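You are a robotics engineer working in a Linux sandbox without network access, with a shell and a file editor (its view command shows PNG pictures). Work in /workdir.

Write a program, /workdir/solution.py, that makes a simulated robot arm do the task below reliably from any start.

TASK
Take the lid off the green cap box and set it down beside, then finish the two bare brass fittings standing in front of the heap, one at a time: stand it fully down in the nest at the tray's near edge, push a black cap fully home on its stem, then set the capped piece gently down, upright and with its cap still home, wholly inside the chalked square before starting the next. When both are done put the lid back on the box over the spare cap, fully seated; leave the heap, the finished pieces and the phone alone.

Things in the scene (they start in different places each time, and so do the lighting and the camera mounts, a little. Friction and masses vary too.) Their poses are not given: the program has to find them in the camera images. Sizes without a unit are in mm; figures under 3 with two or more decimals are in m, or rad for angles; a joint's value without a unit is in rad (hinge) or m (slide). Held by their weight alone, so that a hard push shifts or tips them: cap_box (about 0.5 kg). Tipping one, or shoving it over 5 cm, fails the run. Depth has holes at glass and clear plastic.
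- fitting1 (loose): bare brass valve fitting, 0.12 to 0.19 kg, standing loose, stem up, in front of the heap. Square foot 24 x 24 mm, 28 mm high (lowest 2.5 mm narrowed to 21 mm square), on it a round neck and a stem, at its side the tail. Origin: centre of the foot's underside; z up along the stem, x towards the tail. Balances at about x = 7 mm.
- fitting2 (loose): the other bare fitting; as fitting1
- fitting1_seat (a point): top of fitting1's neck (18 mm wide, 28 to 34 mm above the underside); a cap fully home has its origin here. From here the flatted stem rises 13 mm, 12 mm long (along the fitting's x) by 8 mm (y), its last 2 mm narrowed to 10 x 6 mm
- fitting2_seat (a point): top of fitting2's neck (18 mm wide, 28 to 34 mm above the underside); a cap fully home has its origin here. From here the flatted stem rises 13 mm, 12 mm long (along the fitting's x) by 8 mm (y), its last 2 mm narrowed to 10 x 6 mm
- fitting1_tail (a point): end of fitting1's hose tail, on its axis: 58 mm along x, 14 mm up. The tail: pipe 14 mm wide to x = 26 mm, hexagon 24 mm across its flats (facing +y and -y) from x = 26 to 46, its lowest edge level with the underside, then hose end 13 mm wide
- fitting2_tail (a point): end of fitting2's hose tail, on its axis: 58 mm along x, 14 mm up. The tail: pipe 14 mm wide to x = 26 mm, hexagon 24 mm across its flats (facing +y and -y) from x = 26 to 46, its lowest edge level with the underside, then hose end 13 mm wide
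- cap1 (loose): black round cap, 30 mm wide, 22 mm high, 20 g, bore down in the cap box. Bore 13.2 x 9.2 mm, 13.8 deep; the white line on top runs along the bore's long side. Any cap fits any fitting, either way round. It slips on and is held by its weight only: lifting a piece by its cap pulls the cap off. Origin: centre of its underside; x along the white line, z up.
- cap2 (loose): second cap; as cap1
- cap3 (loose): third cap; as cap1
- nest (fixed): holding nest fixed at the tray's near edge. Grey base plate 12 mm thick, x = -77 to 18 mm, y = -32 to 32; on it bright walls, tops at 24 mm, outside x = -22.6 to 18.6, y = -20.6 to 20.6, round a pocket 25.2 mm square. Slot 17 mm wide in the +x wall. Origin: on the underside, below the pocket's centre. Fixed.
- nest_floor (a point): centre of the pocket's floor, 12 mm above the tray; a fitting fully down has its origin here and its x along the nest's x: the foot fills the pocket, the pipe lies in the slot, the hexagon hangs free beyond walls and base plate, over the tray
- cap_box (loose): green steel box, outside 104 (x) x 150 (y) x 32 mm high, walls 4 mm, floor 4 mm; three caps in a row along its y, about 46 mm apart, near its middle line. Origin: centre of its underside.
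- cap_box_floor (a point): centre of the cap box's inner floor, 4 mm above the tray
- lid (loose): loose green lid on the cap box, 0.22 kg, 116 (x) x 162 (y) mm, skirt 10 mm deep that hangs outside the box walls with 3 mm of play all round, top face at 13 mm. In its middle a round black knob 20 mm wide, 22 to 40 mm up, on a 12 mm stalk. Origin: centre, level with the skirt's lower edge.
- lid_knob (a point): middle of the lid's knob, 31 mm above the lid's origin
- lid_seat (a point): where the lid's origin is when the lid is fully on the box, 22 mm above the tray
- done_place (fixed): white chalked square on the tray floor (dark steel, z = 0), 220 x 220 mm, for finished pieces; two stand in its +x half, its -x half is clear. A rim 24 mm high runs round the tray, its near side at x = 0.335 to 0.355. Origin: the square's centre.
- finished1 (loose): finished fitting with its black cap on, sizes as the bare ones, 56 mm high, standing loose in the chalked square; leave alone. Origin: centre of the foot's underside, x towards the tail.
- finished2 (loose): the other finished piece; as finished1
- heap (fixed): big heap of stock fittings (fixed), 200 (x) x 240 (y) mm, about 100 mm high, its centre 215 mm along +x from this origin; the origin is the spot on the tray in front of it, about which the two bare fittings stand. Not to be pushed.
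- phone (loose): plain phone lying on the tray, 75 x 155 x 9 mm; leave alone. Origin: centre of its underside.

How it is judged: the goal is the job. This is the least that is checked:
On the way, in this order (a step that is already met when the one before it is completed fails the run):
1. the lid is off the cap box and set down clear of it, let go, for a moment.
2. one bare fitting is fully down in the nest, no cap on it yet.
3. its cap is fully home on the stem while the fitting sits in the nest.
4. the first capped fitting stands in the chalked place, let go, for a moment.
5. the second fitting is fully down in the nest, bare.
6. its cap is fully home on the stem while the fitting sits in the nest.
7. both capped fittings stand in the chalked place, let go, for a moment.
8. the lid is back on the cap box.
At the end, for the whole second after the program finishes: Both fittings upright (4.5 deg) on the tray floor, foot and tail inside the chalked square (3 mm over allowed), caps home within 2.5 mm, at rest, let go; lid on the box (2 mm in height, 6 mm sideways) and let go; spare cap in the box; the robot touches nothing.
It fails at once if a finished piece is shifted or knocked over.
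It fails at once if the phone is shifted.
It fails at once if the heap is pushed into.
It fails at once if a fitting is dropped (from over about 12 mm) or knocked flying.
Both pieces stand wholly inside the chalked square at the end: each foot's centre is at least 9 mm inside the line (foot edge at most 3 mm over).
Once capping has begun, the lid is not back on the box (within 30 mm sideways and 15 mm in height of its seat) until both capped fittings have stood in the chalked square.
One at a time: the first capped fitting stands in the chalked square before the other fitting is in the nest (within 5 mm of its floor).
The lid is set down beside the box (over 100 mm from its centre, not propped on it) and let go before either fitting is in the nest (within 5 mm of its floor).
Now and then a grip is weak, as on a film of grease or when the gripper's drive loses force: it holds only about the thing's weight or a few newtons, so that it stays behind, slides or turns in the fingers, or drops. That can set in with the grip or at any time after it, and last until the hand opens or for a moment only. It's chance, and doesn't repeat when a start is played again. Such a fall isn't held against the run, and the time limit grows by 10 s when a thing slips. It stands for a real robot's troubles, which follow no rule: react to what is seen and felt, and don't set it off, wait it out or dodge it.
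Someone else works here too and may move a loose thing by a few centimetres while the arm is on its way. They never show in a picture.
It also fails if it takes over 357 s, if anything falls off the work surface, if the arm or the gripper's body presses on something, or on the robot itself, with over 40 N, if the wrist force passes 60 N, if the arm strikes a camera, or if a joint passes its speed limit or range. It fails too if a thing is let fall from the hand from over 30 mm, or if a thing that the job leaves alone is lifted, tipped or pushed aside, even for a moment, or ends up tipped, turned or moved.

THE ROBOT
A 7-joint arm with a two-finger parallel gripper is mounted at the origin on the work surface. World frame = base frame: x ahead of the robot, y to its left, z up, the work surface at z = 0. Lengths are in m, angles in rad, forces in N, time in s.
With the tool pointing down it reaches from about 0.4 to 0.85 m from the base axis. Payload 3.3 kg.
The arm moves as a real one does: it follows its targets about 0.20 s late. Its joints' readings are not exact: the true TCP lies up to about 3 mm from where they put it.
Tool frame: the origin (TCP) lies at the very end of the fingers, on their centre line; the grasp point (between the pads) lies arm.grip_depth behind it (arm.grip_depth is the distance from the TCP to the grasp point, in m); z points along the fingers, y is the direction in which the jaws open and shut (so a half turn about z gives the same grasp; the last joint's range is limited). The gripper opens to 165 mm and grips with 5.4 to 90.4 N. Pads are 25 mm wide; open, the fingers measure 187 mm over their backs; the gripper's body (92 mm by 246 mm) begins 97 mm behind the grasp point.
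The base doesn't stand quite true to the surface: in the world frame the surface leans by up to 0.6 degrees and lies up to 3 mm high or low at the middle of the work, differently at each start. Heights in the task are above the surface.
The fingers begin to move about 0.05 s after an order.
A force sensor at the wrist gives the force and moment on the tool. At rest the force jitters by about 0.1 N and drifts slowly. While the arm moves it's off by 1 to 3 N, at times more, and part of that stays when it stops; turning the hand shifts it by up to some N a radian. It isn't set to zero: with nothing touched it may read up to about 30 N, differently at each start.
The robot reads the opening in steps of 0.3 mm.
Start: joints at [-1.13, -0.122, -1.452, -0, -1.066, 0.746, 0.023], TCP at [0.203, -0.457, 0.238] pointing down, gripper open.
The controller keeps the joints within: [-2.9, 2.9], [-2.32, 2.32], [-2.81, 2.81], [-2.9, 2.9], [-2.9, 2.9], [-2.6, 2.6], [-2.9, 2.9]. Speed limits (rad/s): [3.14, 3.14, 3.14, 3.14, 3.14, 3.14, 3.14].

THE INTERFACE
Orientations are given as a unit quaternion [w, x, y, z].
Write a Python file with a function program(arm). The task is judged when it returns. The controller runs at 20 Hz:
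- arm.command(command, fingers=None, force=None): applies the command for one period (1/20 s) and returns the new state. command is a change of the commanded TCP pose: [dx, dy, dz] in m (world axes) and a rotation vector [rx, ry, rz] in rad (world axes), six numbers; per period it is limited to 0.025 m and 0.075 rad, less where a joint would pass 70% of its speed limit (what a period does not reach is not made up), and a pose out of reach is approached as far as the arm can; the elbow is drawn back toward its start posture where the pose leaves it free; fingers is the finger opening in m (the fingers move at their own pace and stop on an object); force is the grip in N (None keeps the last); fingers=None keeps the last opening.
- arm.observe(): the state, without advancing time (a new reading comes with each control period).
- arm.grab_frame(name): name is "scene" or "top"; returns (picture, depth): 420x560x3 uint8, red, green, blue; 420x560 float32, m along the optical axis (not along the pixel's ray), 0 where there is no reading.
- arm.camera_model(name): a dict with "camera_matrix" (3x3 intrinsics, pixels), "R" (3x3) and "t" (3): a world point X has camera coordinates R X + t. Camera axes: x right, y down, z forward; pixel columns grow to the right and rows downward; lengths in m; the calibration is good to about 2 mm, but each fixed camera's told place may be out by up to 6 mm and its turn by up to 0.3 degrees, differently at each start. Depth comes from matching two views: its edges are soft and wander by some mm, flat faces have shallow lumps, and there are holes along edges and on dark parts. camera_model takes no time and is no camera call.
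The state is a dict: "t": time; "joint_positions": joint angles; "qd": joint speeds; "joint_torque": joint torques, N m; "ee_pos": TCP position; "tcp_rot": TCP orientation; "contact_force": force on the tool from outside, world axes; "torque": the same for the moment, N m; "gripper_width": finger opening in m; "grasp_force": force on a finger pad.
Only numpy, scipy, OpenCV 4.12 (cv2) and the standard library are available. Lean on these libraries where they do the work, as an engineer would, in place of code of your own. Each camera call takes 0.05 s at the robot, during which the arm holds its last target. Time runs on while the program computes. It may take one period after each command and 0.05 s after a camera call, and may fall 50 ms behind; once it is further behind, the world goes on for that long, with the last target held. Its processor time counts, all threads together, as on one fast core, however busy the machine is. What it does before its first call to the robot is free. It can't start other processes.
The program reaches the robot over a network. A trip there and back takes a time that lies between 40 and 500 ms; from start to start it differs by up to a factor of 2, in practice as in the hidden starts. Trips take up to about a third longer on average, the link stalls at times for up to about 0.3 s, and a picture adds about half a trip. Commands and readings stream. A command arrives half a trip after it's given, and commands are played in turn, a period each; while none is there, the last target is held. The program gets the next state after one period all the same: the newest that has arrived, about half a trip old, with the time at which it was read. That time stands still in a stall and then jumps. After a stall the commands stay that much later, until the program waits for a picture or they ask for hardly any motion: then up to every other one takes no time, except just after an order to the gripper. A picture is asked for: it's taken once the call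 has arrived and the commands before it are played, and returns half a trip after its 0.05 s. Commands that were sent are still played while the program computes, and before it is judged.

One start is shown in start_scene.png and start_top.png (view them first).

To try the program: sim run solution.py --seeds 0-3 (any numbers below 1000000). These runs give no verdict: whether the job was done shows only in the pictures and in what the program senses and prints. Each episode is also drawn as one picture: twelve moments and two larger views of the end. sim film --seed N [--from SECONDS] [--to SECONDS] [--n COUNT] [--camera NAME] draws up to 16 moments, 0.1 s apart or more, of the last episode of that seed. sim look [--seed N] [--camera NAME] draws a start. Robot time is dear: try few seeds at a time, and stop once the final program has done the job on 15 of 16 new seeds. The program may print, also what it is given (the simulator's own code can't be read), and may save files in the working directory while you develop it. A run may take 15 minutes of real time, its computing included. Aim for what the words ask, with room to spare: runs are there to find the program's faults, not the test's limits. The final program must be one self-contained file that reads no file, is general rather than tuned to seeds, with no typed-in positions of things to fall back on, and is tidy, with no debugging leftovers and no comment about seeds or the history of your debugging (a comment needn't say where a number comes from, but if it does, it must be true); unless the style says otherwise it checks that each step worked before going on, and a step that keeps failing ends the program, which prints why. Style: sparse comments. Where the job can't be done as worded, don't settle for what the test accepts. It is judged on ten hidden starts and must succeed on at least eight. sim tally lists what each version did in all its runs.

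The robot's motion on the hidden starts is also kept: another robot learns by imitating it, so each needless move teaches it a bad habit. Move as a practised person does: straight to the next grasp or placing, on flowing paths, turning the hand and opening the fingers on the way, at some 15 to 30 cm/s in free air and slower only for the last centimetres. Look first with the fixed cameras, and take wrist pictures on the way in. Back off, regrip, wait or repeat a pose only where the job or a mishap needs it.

View /workdir/start_scene.png

View /workdir/start_top.png

```bash
cd /workdir; ls -la; sim --help; sim run --help; sim look --help; sim film --help; nproc; python3 -V
```

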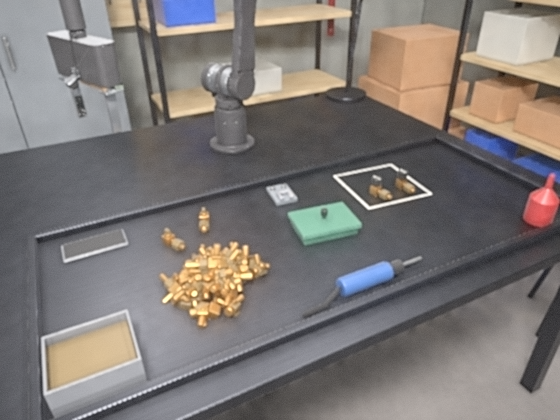

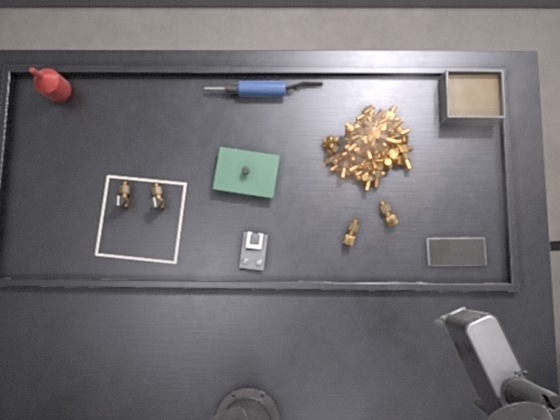

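```text
total 628
drwxr-xr-x  3 agent agent   4096 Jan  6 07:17 .
drwxr-xr-x 23 root  root    4096 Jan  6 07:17 ..
drwxr-xr-x  2 agent agent   4096 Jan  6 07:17 pics
-rw-r--r--  1 agent agent 335553 Jan  1  1970 start_scene.png
-rw-r--r--  1 agent agent 292358 Jan  1  1970 start_top.png
usage: sim [-h] {run,look,film,tally} ...

positional arguments:
  {run,look,film,tally}

options:
  -h, --help            show this help message and exit
usage: sim run [-h] [--seeds SEEDS] [--film] program

positional arguments:
  program

options:
  -h, --help     show this help message and exit
  --seeds SEEDS
  --film
usage: sim look [-h] [--seed SEED] [--camera CAMERA]

options:
  -h, --help       show this help message and exit
  --seed SEED
  --camera CAMERA
usage: sim film [-h] [--seed SEED] [--from START] [--to STOP] [--n N]
                [--camera CAMERA]

options:
  -h, --help       show this help message and exit
  --seed SEED
  --from START
  --to STOP
  --n N
  --camera CAMERA
4
Python 3.13.15
```

```bash
cd /workdir; mkdir -p d; cat > probe0.py <<'E'
import numpy as np, pickle, time, os
def program(arm):
    s=arm.observe(); print(s, arm.grip_depth, [a for a in dir(arm) if not a.startswith('_')])
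    out={'s':s}
    for n in ('top','scene'):
        out[n+'_m']=arm.camera_model(n); print(out[n+'_m'])
        out[n]=[]
        for i in range(4):
            out[n].append(arm.grab_frame(n)); print(arm.observe()['t'])
    k=len(os.listdir('/workdir/d'))
    pickle.dump(out,open('/workdir/d/s%d.pkl'%k,'wb'))
E
sim run probe0.py --seeds 0-3; ls d pics; python3 -c "import matplotlib; print('mpl')"; pip list 2>/dev/null
```

```text
seed 0: ran (3.87 s, 0.24 s of it while the program computed)
  peaks (forces smoothed over 0.04 s; joint_speed as a share of its limit): {'wrist_N': 0.06, 'joint_speed': 0.0}
  printed:
    {'t': 0.0, 'joint_positions': array([-1.12805533e+00, -1.20143430e-01, -1.45447352e+00,  3.01561762e-05,
           -1.06707954e+00,  7.46203800e-01,  2.32038923e-02]), 'qd': array([-6.90425984e-04,  4.69068162e-04, -9.07970398e-04, -1.56689380e-05,
           -1.02481631e-04,  8.46672043e-04, -5.79673175e-05]), 'joint_torque': array([ -0.11964862, -22.33668787,  26.59516739,  -1.62057221,
             2.49134375,   0.02802318,   0.06101335]), 'ee_pos': array([ 0.20300525, -0.45522633,  0.23592958]), 'tcp_rot': array([-0.00255492,  0.54435758,  0.83884788,  0.00159218]), 'contact_force': array([  5.92370766,  11.26374455, -18.85901316]), 'torque': array([ 0.40184152, -0.38425907, -0.10584307]), 'grasp_force': 0.0, 'gripper_width': 0.165347} 0.0115 ['IKError', 'camera_model', 'command', 'grab_frame', 'grip_depth', 'observe']
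    {'camera_matrix': array([[448.89293251,   0.        , 280.19614761],
           [  0.        , 448.89293251, 206.3312514 ],
           [  0.        ,   0.        ,   1.        ]]), 'R': array([[-0.00731986, -0.9999664 , -0.00369001],
           [-0.98904709,  0.00778384, -0.14739493],
           [ 0.1474187 ,  0.00257068, -0.98907084]]), 't': array([-0.08722843,  0.55946403,  1.12404021])}
    0.4
    0.6833
    0.975
    1.2583
    {'camera_matrix': array([[441.03663059,   0.        , 279.85153391],
           [  0.        , 441.03663059, 203.10428427],
           [  0.        ,   0.        ,   1.        ]]), 'R': array([[ 0.4374786 ,  0.89918236,  0.00914141],
           [ 0.48595417, -0.22785299, -0.84376037],
           [-0.75661154,  0.37356941, -0.53664222]]), 't': array([-0.16995205, -0.2297024 ,  1.67086829])}
    1.5667
    1.925
    2.175
    2.45
seed 1: ran (3.92 s, 0.19 s of it while the program computed)
  peaks (forces smoothed over 0.04 s; joint_speed as a share of its limit): {'wrist_N': 0.07, 'joint_speed': 0.0}
  printed:
    {'t': 0.0, 'joint_positions': array([-1.13155380e+00, -1.20138808e-01, -1.45447844e+00,  3.91094679e-05,
           -1.06708792e+00,  7.45045381e-01,  2.39118880e-02]), 'qd': array([-4.81982210e-04,  6.22754696e-04, -6.15938732e-05,  8.80612178e-04,
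            5.86289324e-05,  3.84513279e-04,  6.53224380e-04]), 'joint_torque': array([  0.12038004, -22.34730937,  26.63259066,  -1.46377808,
             2.54560427,   0.06999709,   0.05967722]), 'ee_pos': array([ 0.2015978 , -0.45632025,  0.23592131]), 'tcp_rot': array([-0.00206539,  0.54612064,  0.83770299,  0.00129953]), 'contact_force': array([  1.64375708, -10.82477089,  -4.86539123]), 'torque': array([-0.13040923, -0.02882758, -0.00239029]), 'grasp_force': 0.0, 'gripper_width': 0.165347} 0.0115 ['IKError', 'camera_model', 'command', 'grab_frame', 'grip_depth', 'observe']
    {'camera_matrix': array([[448.89293251,   0.        , 280.19614761],
           [  0.        , 448.89293251, 206.3312514 ],
           [  0.        ,   0.        ,   1.        ]]), 'R': array([[-1.99794906e-02, -9.99795389e-01, -3.16227803e-03],
           [-9.88763827e-01,  2.02275053e-02, -1.48111249e-01],
           [ 1.48144909e-01,  1.67558821e-04, -9.88965651e-01]]), 't': array([-0.06515467,  0.55636713,  1.14404817])}
    0.4167
    0.6833
    1.05
    1.3583
    {'camera_matrix': array([[441.03663059,   0.        , 279.85153391],
           [  0.        , 441.03663059, 203.10428427],
           [  0.        ,   0.        ,   1.        ]]), 'R': array([[ 0.45739112,  0.88925526,  0.00429556],
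           [ 0.45385548, -0.22928251, -0.86107185],
           [-0.76472777,  0.39579619, -0.50846515]]), 't': array([-0.1889162 , -0.21879477,  1.66413553])}
    1.65
    1.9583
    2.25
    2.5417
seed 2: ran (5.25 s, 0.15 s of it while the program computed)
  peaks (forces smoothed over 0.04 s; joint_speed as a share of its limit): {'wrist_N': 0.08, 'joint_speed': 0.0}
  printed:
    {'t': 0.0, 'joint_positions': array([-1.12804883, -0.12014403, -1.45447283,  0.00173424, -1.0670774 ,
            0.74675488,  0.02196991]), 'qd': array([ 4.34900462e-04,  9.61215757e-04, -2.99212708e-04,  8.90130638e-05,
           -8.02177733e-05,  2.53545050e-04,  2.84673522e-04]), 'joint_torque': array([-1.72179117e-01, -2.23139616e+01,  2.65253562e+01, -1.13943724e+00,
            2.50884517e+00,  3.07417212e-02, -1.04146340e-02]), 'ee_pos': array([ 0.2036681 , -0.45469373,  0.23589759]), 'tcp_rot': array([-0.00235218,  0.54366672,  0.83929435,  0.00244187]), 'contact_force': array([ -0.44398765,  -4.05361669, -16.20737243]), 'torque': array([-0.04219584,  0.23819411, -0.06021609]), 'grasp_force': 0.0, 'gripper_width': 0.165347} 0.0115 ['IKError', 'camera_model', 'command', 'grab_frame', 'grip_depth', 'observe']
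    {'camera_matrix': array([[448.89293251,   0.        , 280.19614761],
           [  0.        , 448.89293251, 206.3312514 ],
           [  0.        ,   0.        ,   1.        ]]), 'R': array([[ 0.01442377, -0.99969159,  0.02021559],
           [-0.98803534, -0.01735455, -0.1532481 ],
           [ 0.15355167, -0.01776331, -0.98798095]]), 't': array([-0.09877995,  0.55932471,  1.14286045])}
    0.4667
    0.9333
    1.3917
    1.9
    {'camera_matrix': array([[441.03663059,   0.        , 279.85153391],
           [  0.        , 441.03663059, 203.10428427],
           [  0.        ,   0.        ,   1.        ]]), 'R': array([[ 0.43230797,  0.90163423, -0.01286579],
           [ 0.47745853, -0.24098489, -0.84496132],
           [-0.76494651,  0.35914064, -0.53467264]]), 't': array([-0.15842735, -0.24448368,  1.67713862])}
    2.35
    2.8417
    3.35
    3.7667
seed 3: ran (4.03 s)
  peaks (forces smoothed over 0.04 s; joint_speed as a share of its limit): {'wrist_N': 0.07, 'joint_speed': 0.0}
  printed:
    {'t': 0.0, 'joint_positions': array([-1.12804307e+00, -1.20108961e-01, -1.45448705e+00,  4.08207531e-05,
           -1.06709867e+00,  7.43859219e-01,  2.35522368e-02]), 'qd': array([-4.49798856e-05,  1.07208610e-03, -1.09707004e-03, -1.02736161e-03,
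            2.04938872e-04, -1.66232855e-04, -1.85183800e-04]), 'joint_torque': array([ -0.21986725, -22.59336482,  26.581135  ,  -1.73734815,
             2.4925986 ,   0.13468674,   0.07382374]), 'ee_pos': array([ 0.20338651, -0.45600412,  0.23589881]), 'tcp_rot': array([-0.00158303,  0.54449901,  0.8387594 ,  0.00099876]), 'contact_force': array([5.34291373, 0.04642656, 0.6316037 ]), 'torque': array([ 0.00259123, -0.07143848, -0.05030578]), 'grasp_force': 0.0, 'gripper_width': 0.165347} 0.0115 ['IKError', 'camera_model', 'command', 'grab_frame', 'grip_depth', 'observe']
    {'camera_matrix': array([[448.89293251,   0.        , 280.19614761],
           [  0.        , 448.89293251, 206.3312514 ],
           [  0.        ,   0.        ,   1.        ]]), 'R': array([[ 0.02334745, -0.99967766, -0.00997352],
           [-0.99103751, -0.02183085, -0.13178797],
           [ 0.13152776,  0.01296104, -0.99122775]]), 't': array([-0.07736792,  0.53655454,  1.15478181])}
    0.2333
    0.5417
    0.9167
    1.2333
    {'camera_matrix': array([[441.03663059,   0.        , 279.85153391],
           [  0.        , 441.03663059, 203.10428427],
           [  0.        ,   0.        ,   1.        ]]), 'R': array([[ 0.43614072,  0.89987796,  0.00096231],
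           [ 0.48923551, -0.23621827, -0.83955318],
           [-0.75526809,  0.36663412, -0.54327666]]), 't': array([-0.16028676, -0.25551976,  1.67725453])}
    1.5417
    1.8833
    2.25
    2.6333
4 run
d:
s0.pkl
s1.pkl
s2.pkl
s3.pkl

pics:
Traceback (most recent call last):
  File "<string>", line 1, in <module>
    import matplotlib; print('mpl')
    ^^^^^^^^^^^^^^^^^
ModuleNotFoundError: No module named 'matplotlib'
```

```bash
cd /workdir; cat > viz.py <<'E'
import numpy as np, pickle, cv2, sys
def cloud(dep,m):
    K,R,t=m['camera_matrix'],m['R'],m['t']
    v,u=np.mgrid[:dep.shape[0],:dep.shape[1]]
    P=np.stack([(u-K[0,2])/K[0,0]*dep,(v-K[1,2])/K[1,1]*dep,dep],-1)
    return (P-t)@R
if __name__=='__main__':
    o=pickle.load(open('d/s%s.pkl'%sys.argv[1],'rb'))
    for n,box in (('top',(80,100,450,290)),('scene',(120,140,450,300))):
        im=np.mean([f[0] for f in o[n]],0).astype(np.uint8)
        D=np.array([f[1] for f in o[n]]); D[D==0]=np.nan
        print(n,'temporal',np.nanmedian(np.nanstd(D,0)), np.std([f[0] for f in o[n]],0).mean())
        dep=np.nan_to_num(np.nanmean(D,0))
        z=cloud(dep,o[n+'_m'])[...,2]
        c=cv2.applyColorMap(np.clip((z+.015)/.08*255,0,255).astype(np.uint8),cv2.COLORMAP_TURBO); c[dep==0]=0
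        x0,y0,x1,y1=box
        cv2.imwrite('v_%s.png'%n,cv2.resize(np.vstack([im[y0:y1,x0:x1,::-1],c[y0:y1,x0:x1]]),None,fx=4,fy=4,interpolation=cv2.INTER_NEAREST))
E
python3 viz.py 0 2>/dev/null; ls pics
```

View /workdir/v_top.png

View /workdir/v_scene.png

```text
top temporal 0.0022137691 1.5873006299135333
scene temporal 0.003128861 2.0172494953577207
```

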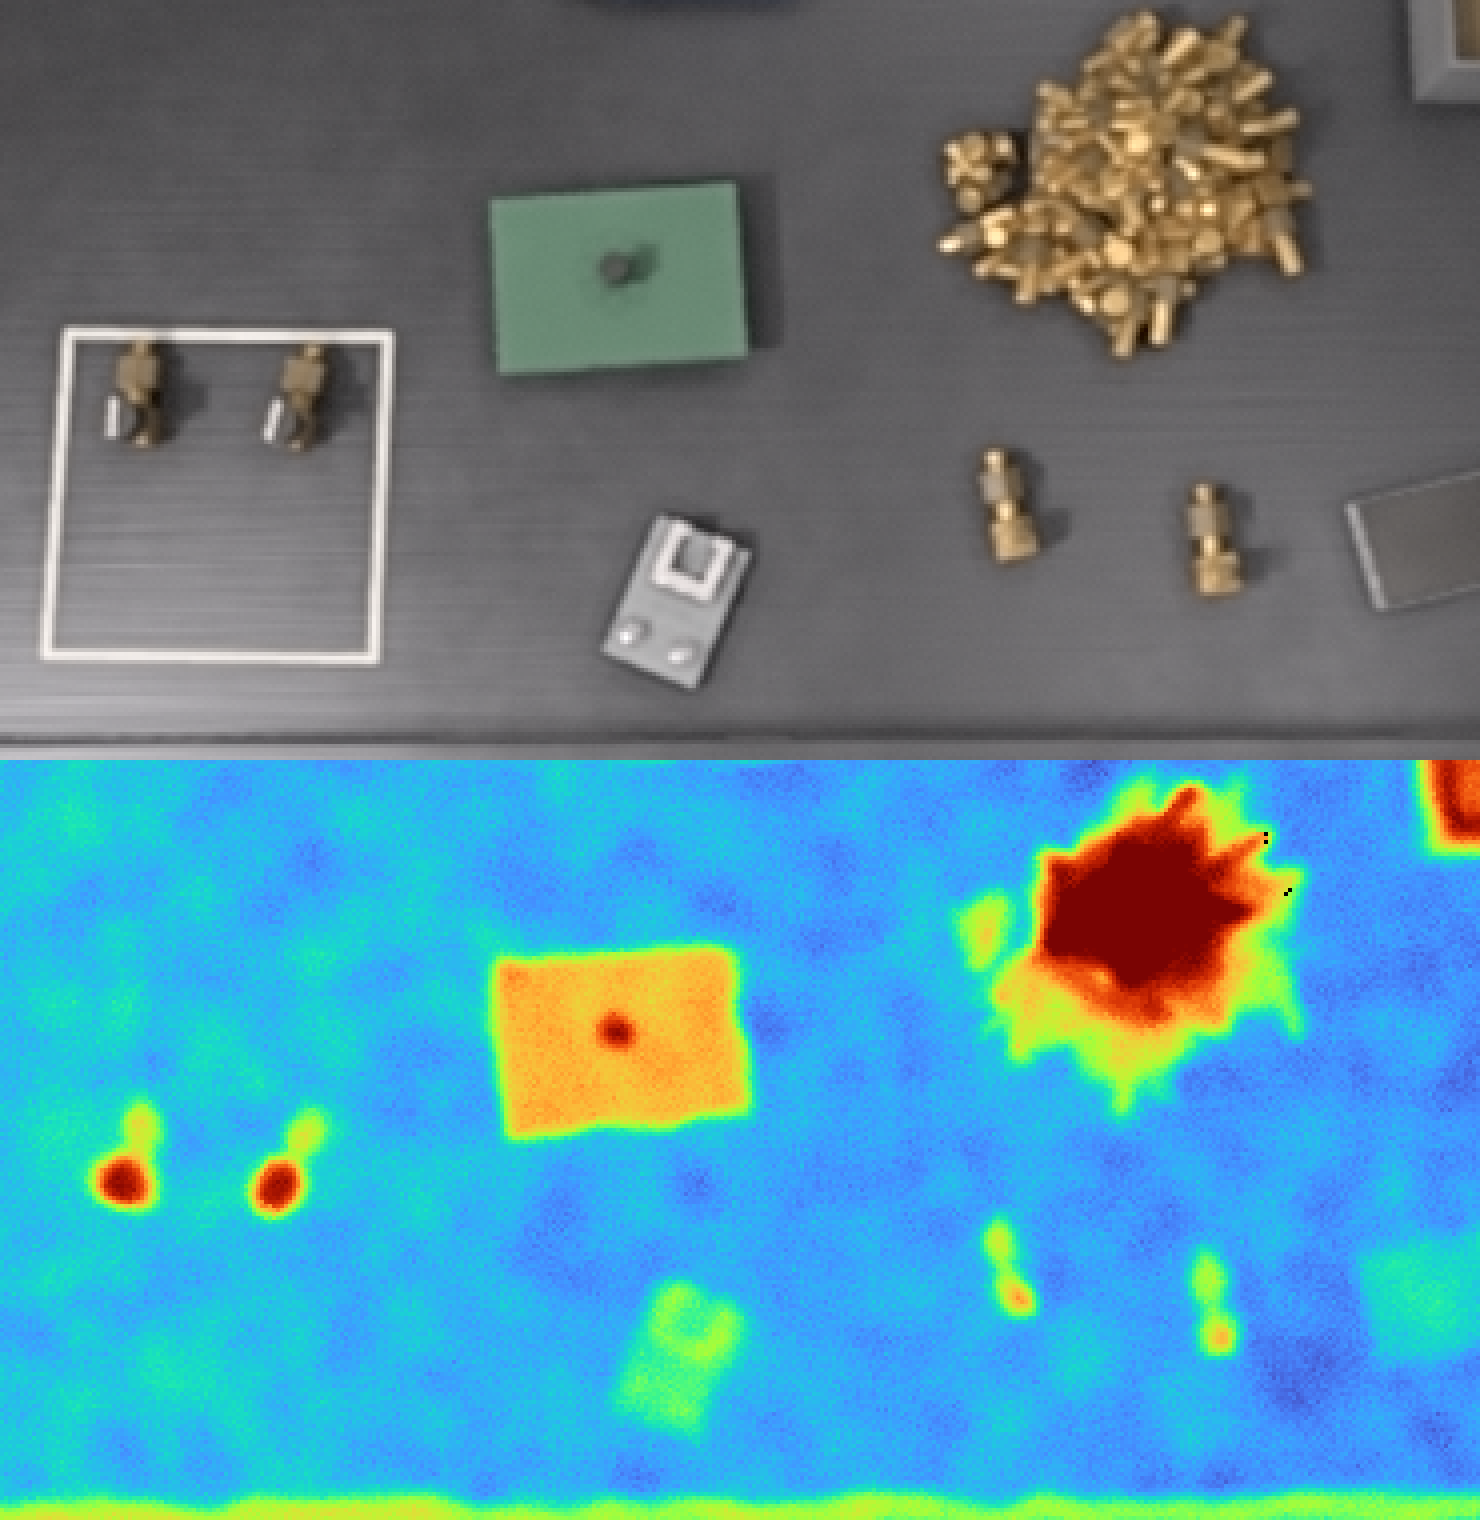

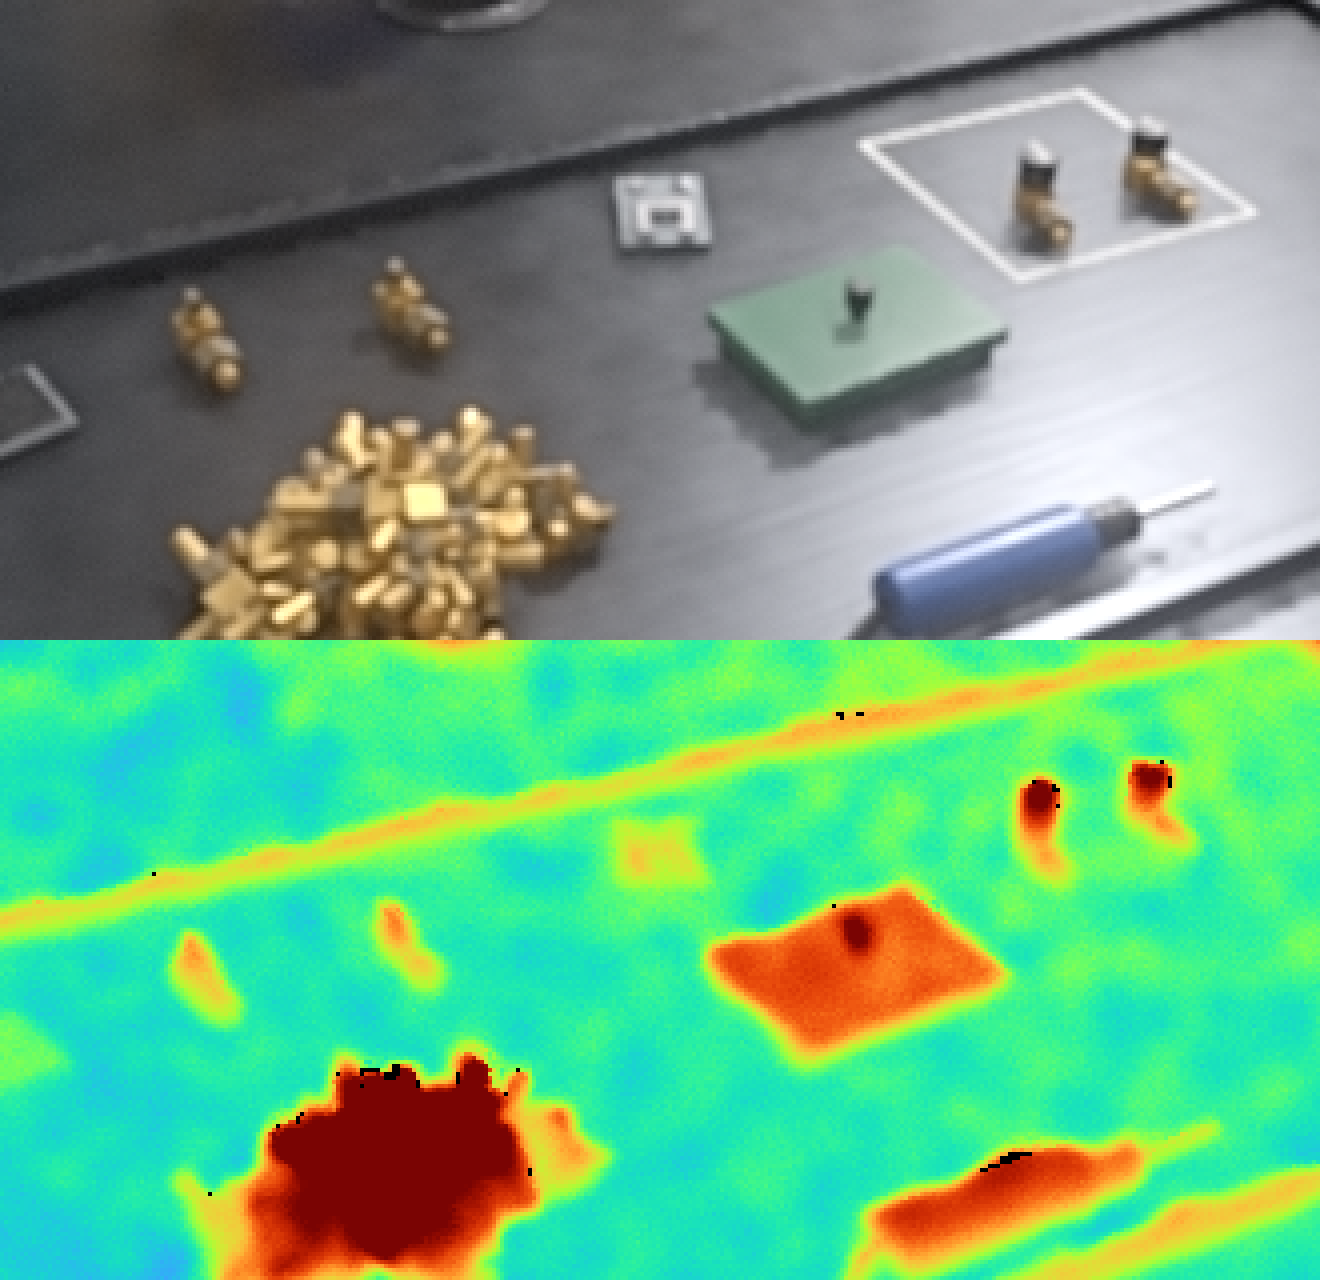

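```bash
cd /workdir; sim look --seed 5 --camera top; ls pics; cat > v2.py <<'E'
import numpy as np, pickle, cv2
from viz import cloud
ims=[]
for k in range(4):
    o=pickle.load(open('d/s%d.pkl'%k,'rb'))
    ims.append(np.hstack([o['top'][0][0],o['scene'][0][0]]))
    for n in ('top','scene'):
        m=o[n+'_m']; D=np.median([f[1] for f in o[n]],0); P=cloud(D,m)
        ok=(D>0)&(P[...,0]>.38)&(P[...,0]<.85)&(abs(P[...,1])<.55)&(abs(P[...,2])<.03)
        Q=P[ok]
        for i in range(5):
            A=np.c_[Q[:,0]-.55,Q[:,1],np.ones(len(Q))]; c=np.linalg.lstsq(A,Q[:,2],rcond=None)[0]; r=Q[:,2]-A@c; Q=Q[abs(r)<2.2*r.std()]
        print(k,n,np.round(-m['R'].T@m['t'],3),np.round(c*1000,1),r.std())
cv2.imwrite('v.png',np.vstack(ims)[...,::-1])
E
python3 v2.py
```

View /workdir/v.png

```text
picture: /workdir/pics/look_1.png
look_1.png
0 top [ 0.387 -0.094  1.194] [-0.8  6.6  3.9] 0.0020269972845710542
0 scene [ 1.45  -0.524  0.704] [-6.1  9.  14.6] 0.0019600778793827794
1 top [ 0.382 -0.081  1.215] [ 7.3 -0.6  2.4] 0.0020147412306964355
1 scene [ 1.462 -0.531  0.697] [11.5  1.8 -7.3] 0.001988773904261074
2 top [ 0.379 -0.077  1.214] [-10.7   4.8  -4.5] 0.0020556765823999262
2 scene [ 1.458 -0.541  0.659] [-8.4  2.5 -5.7] 0.001965993470964796
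3 top [ 0.379 -0.069  1.217] [4.3 7.  4. ] 0.001934791610365169
3 scene [ 1.468 -0.518  0.688] [ 1.6 12.2 -1.2] 0.002110790480056055
```

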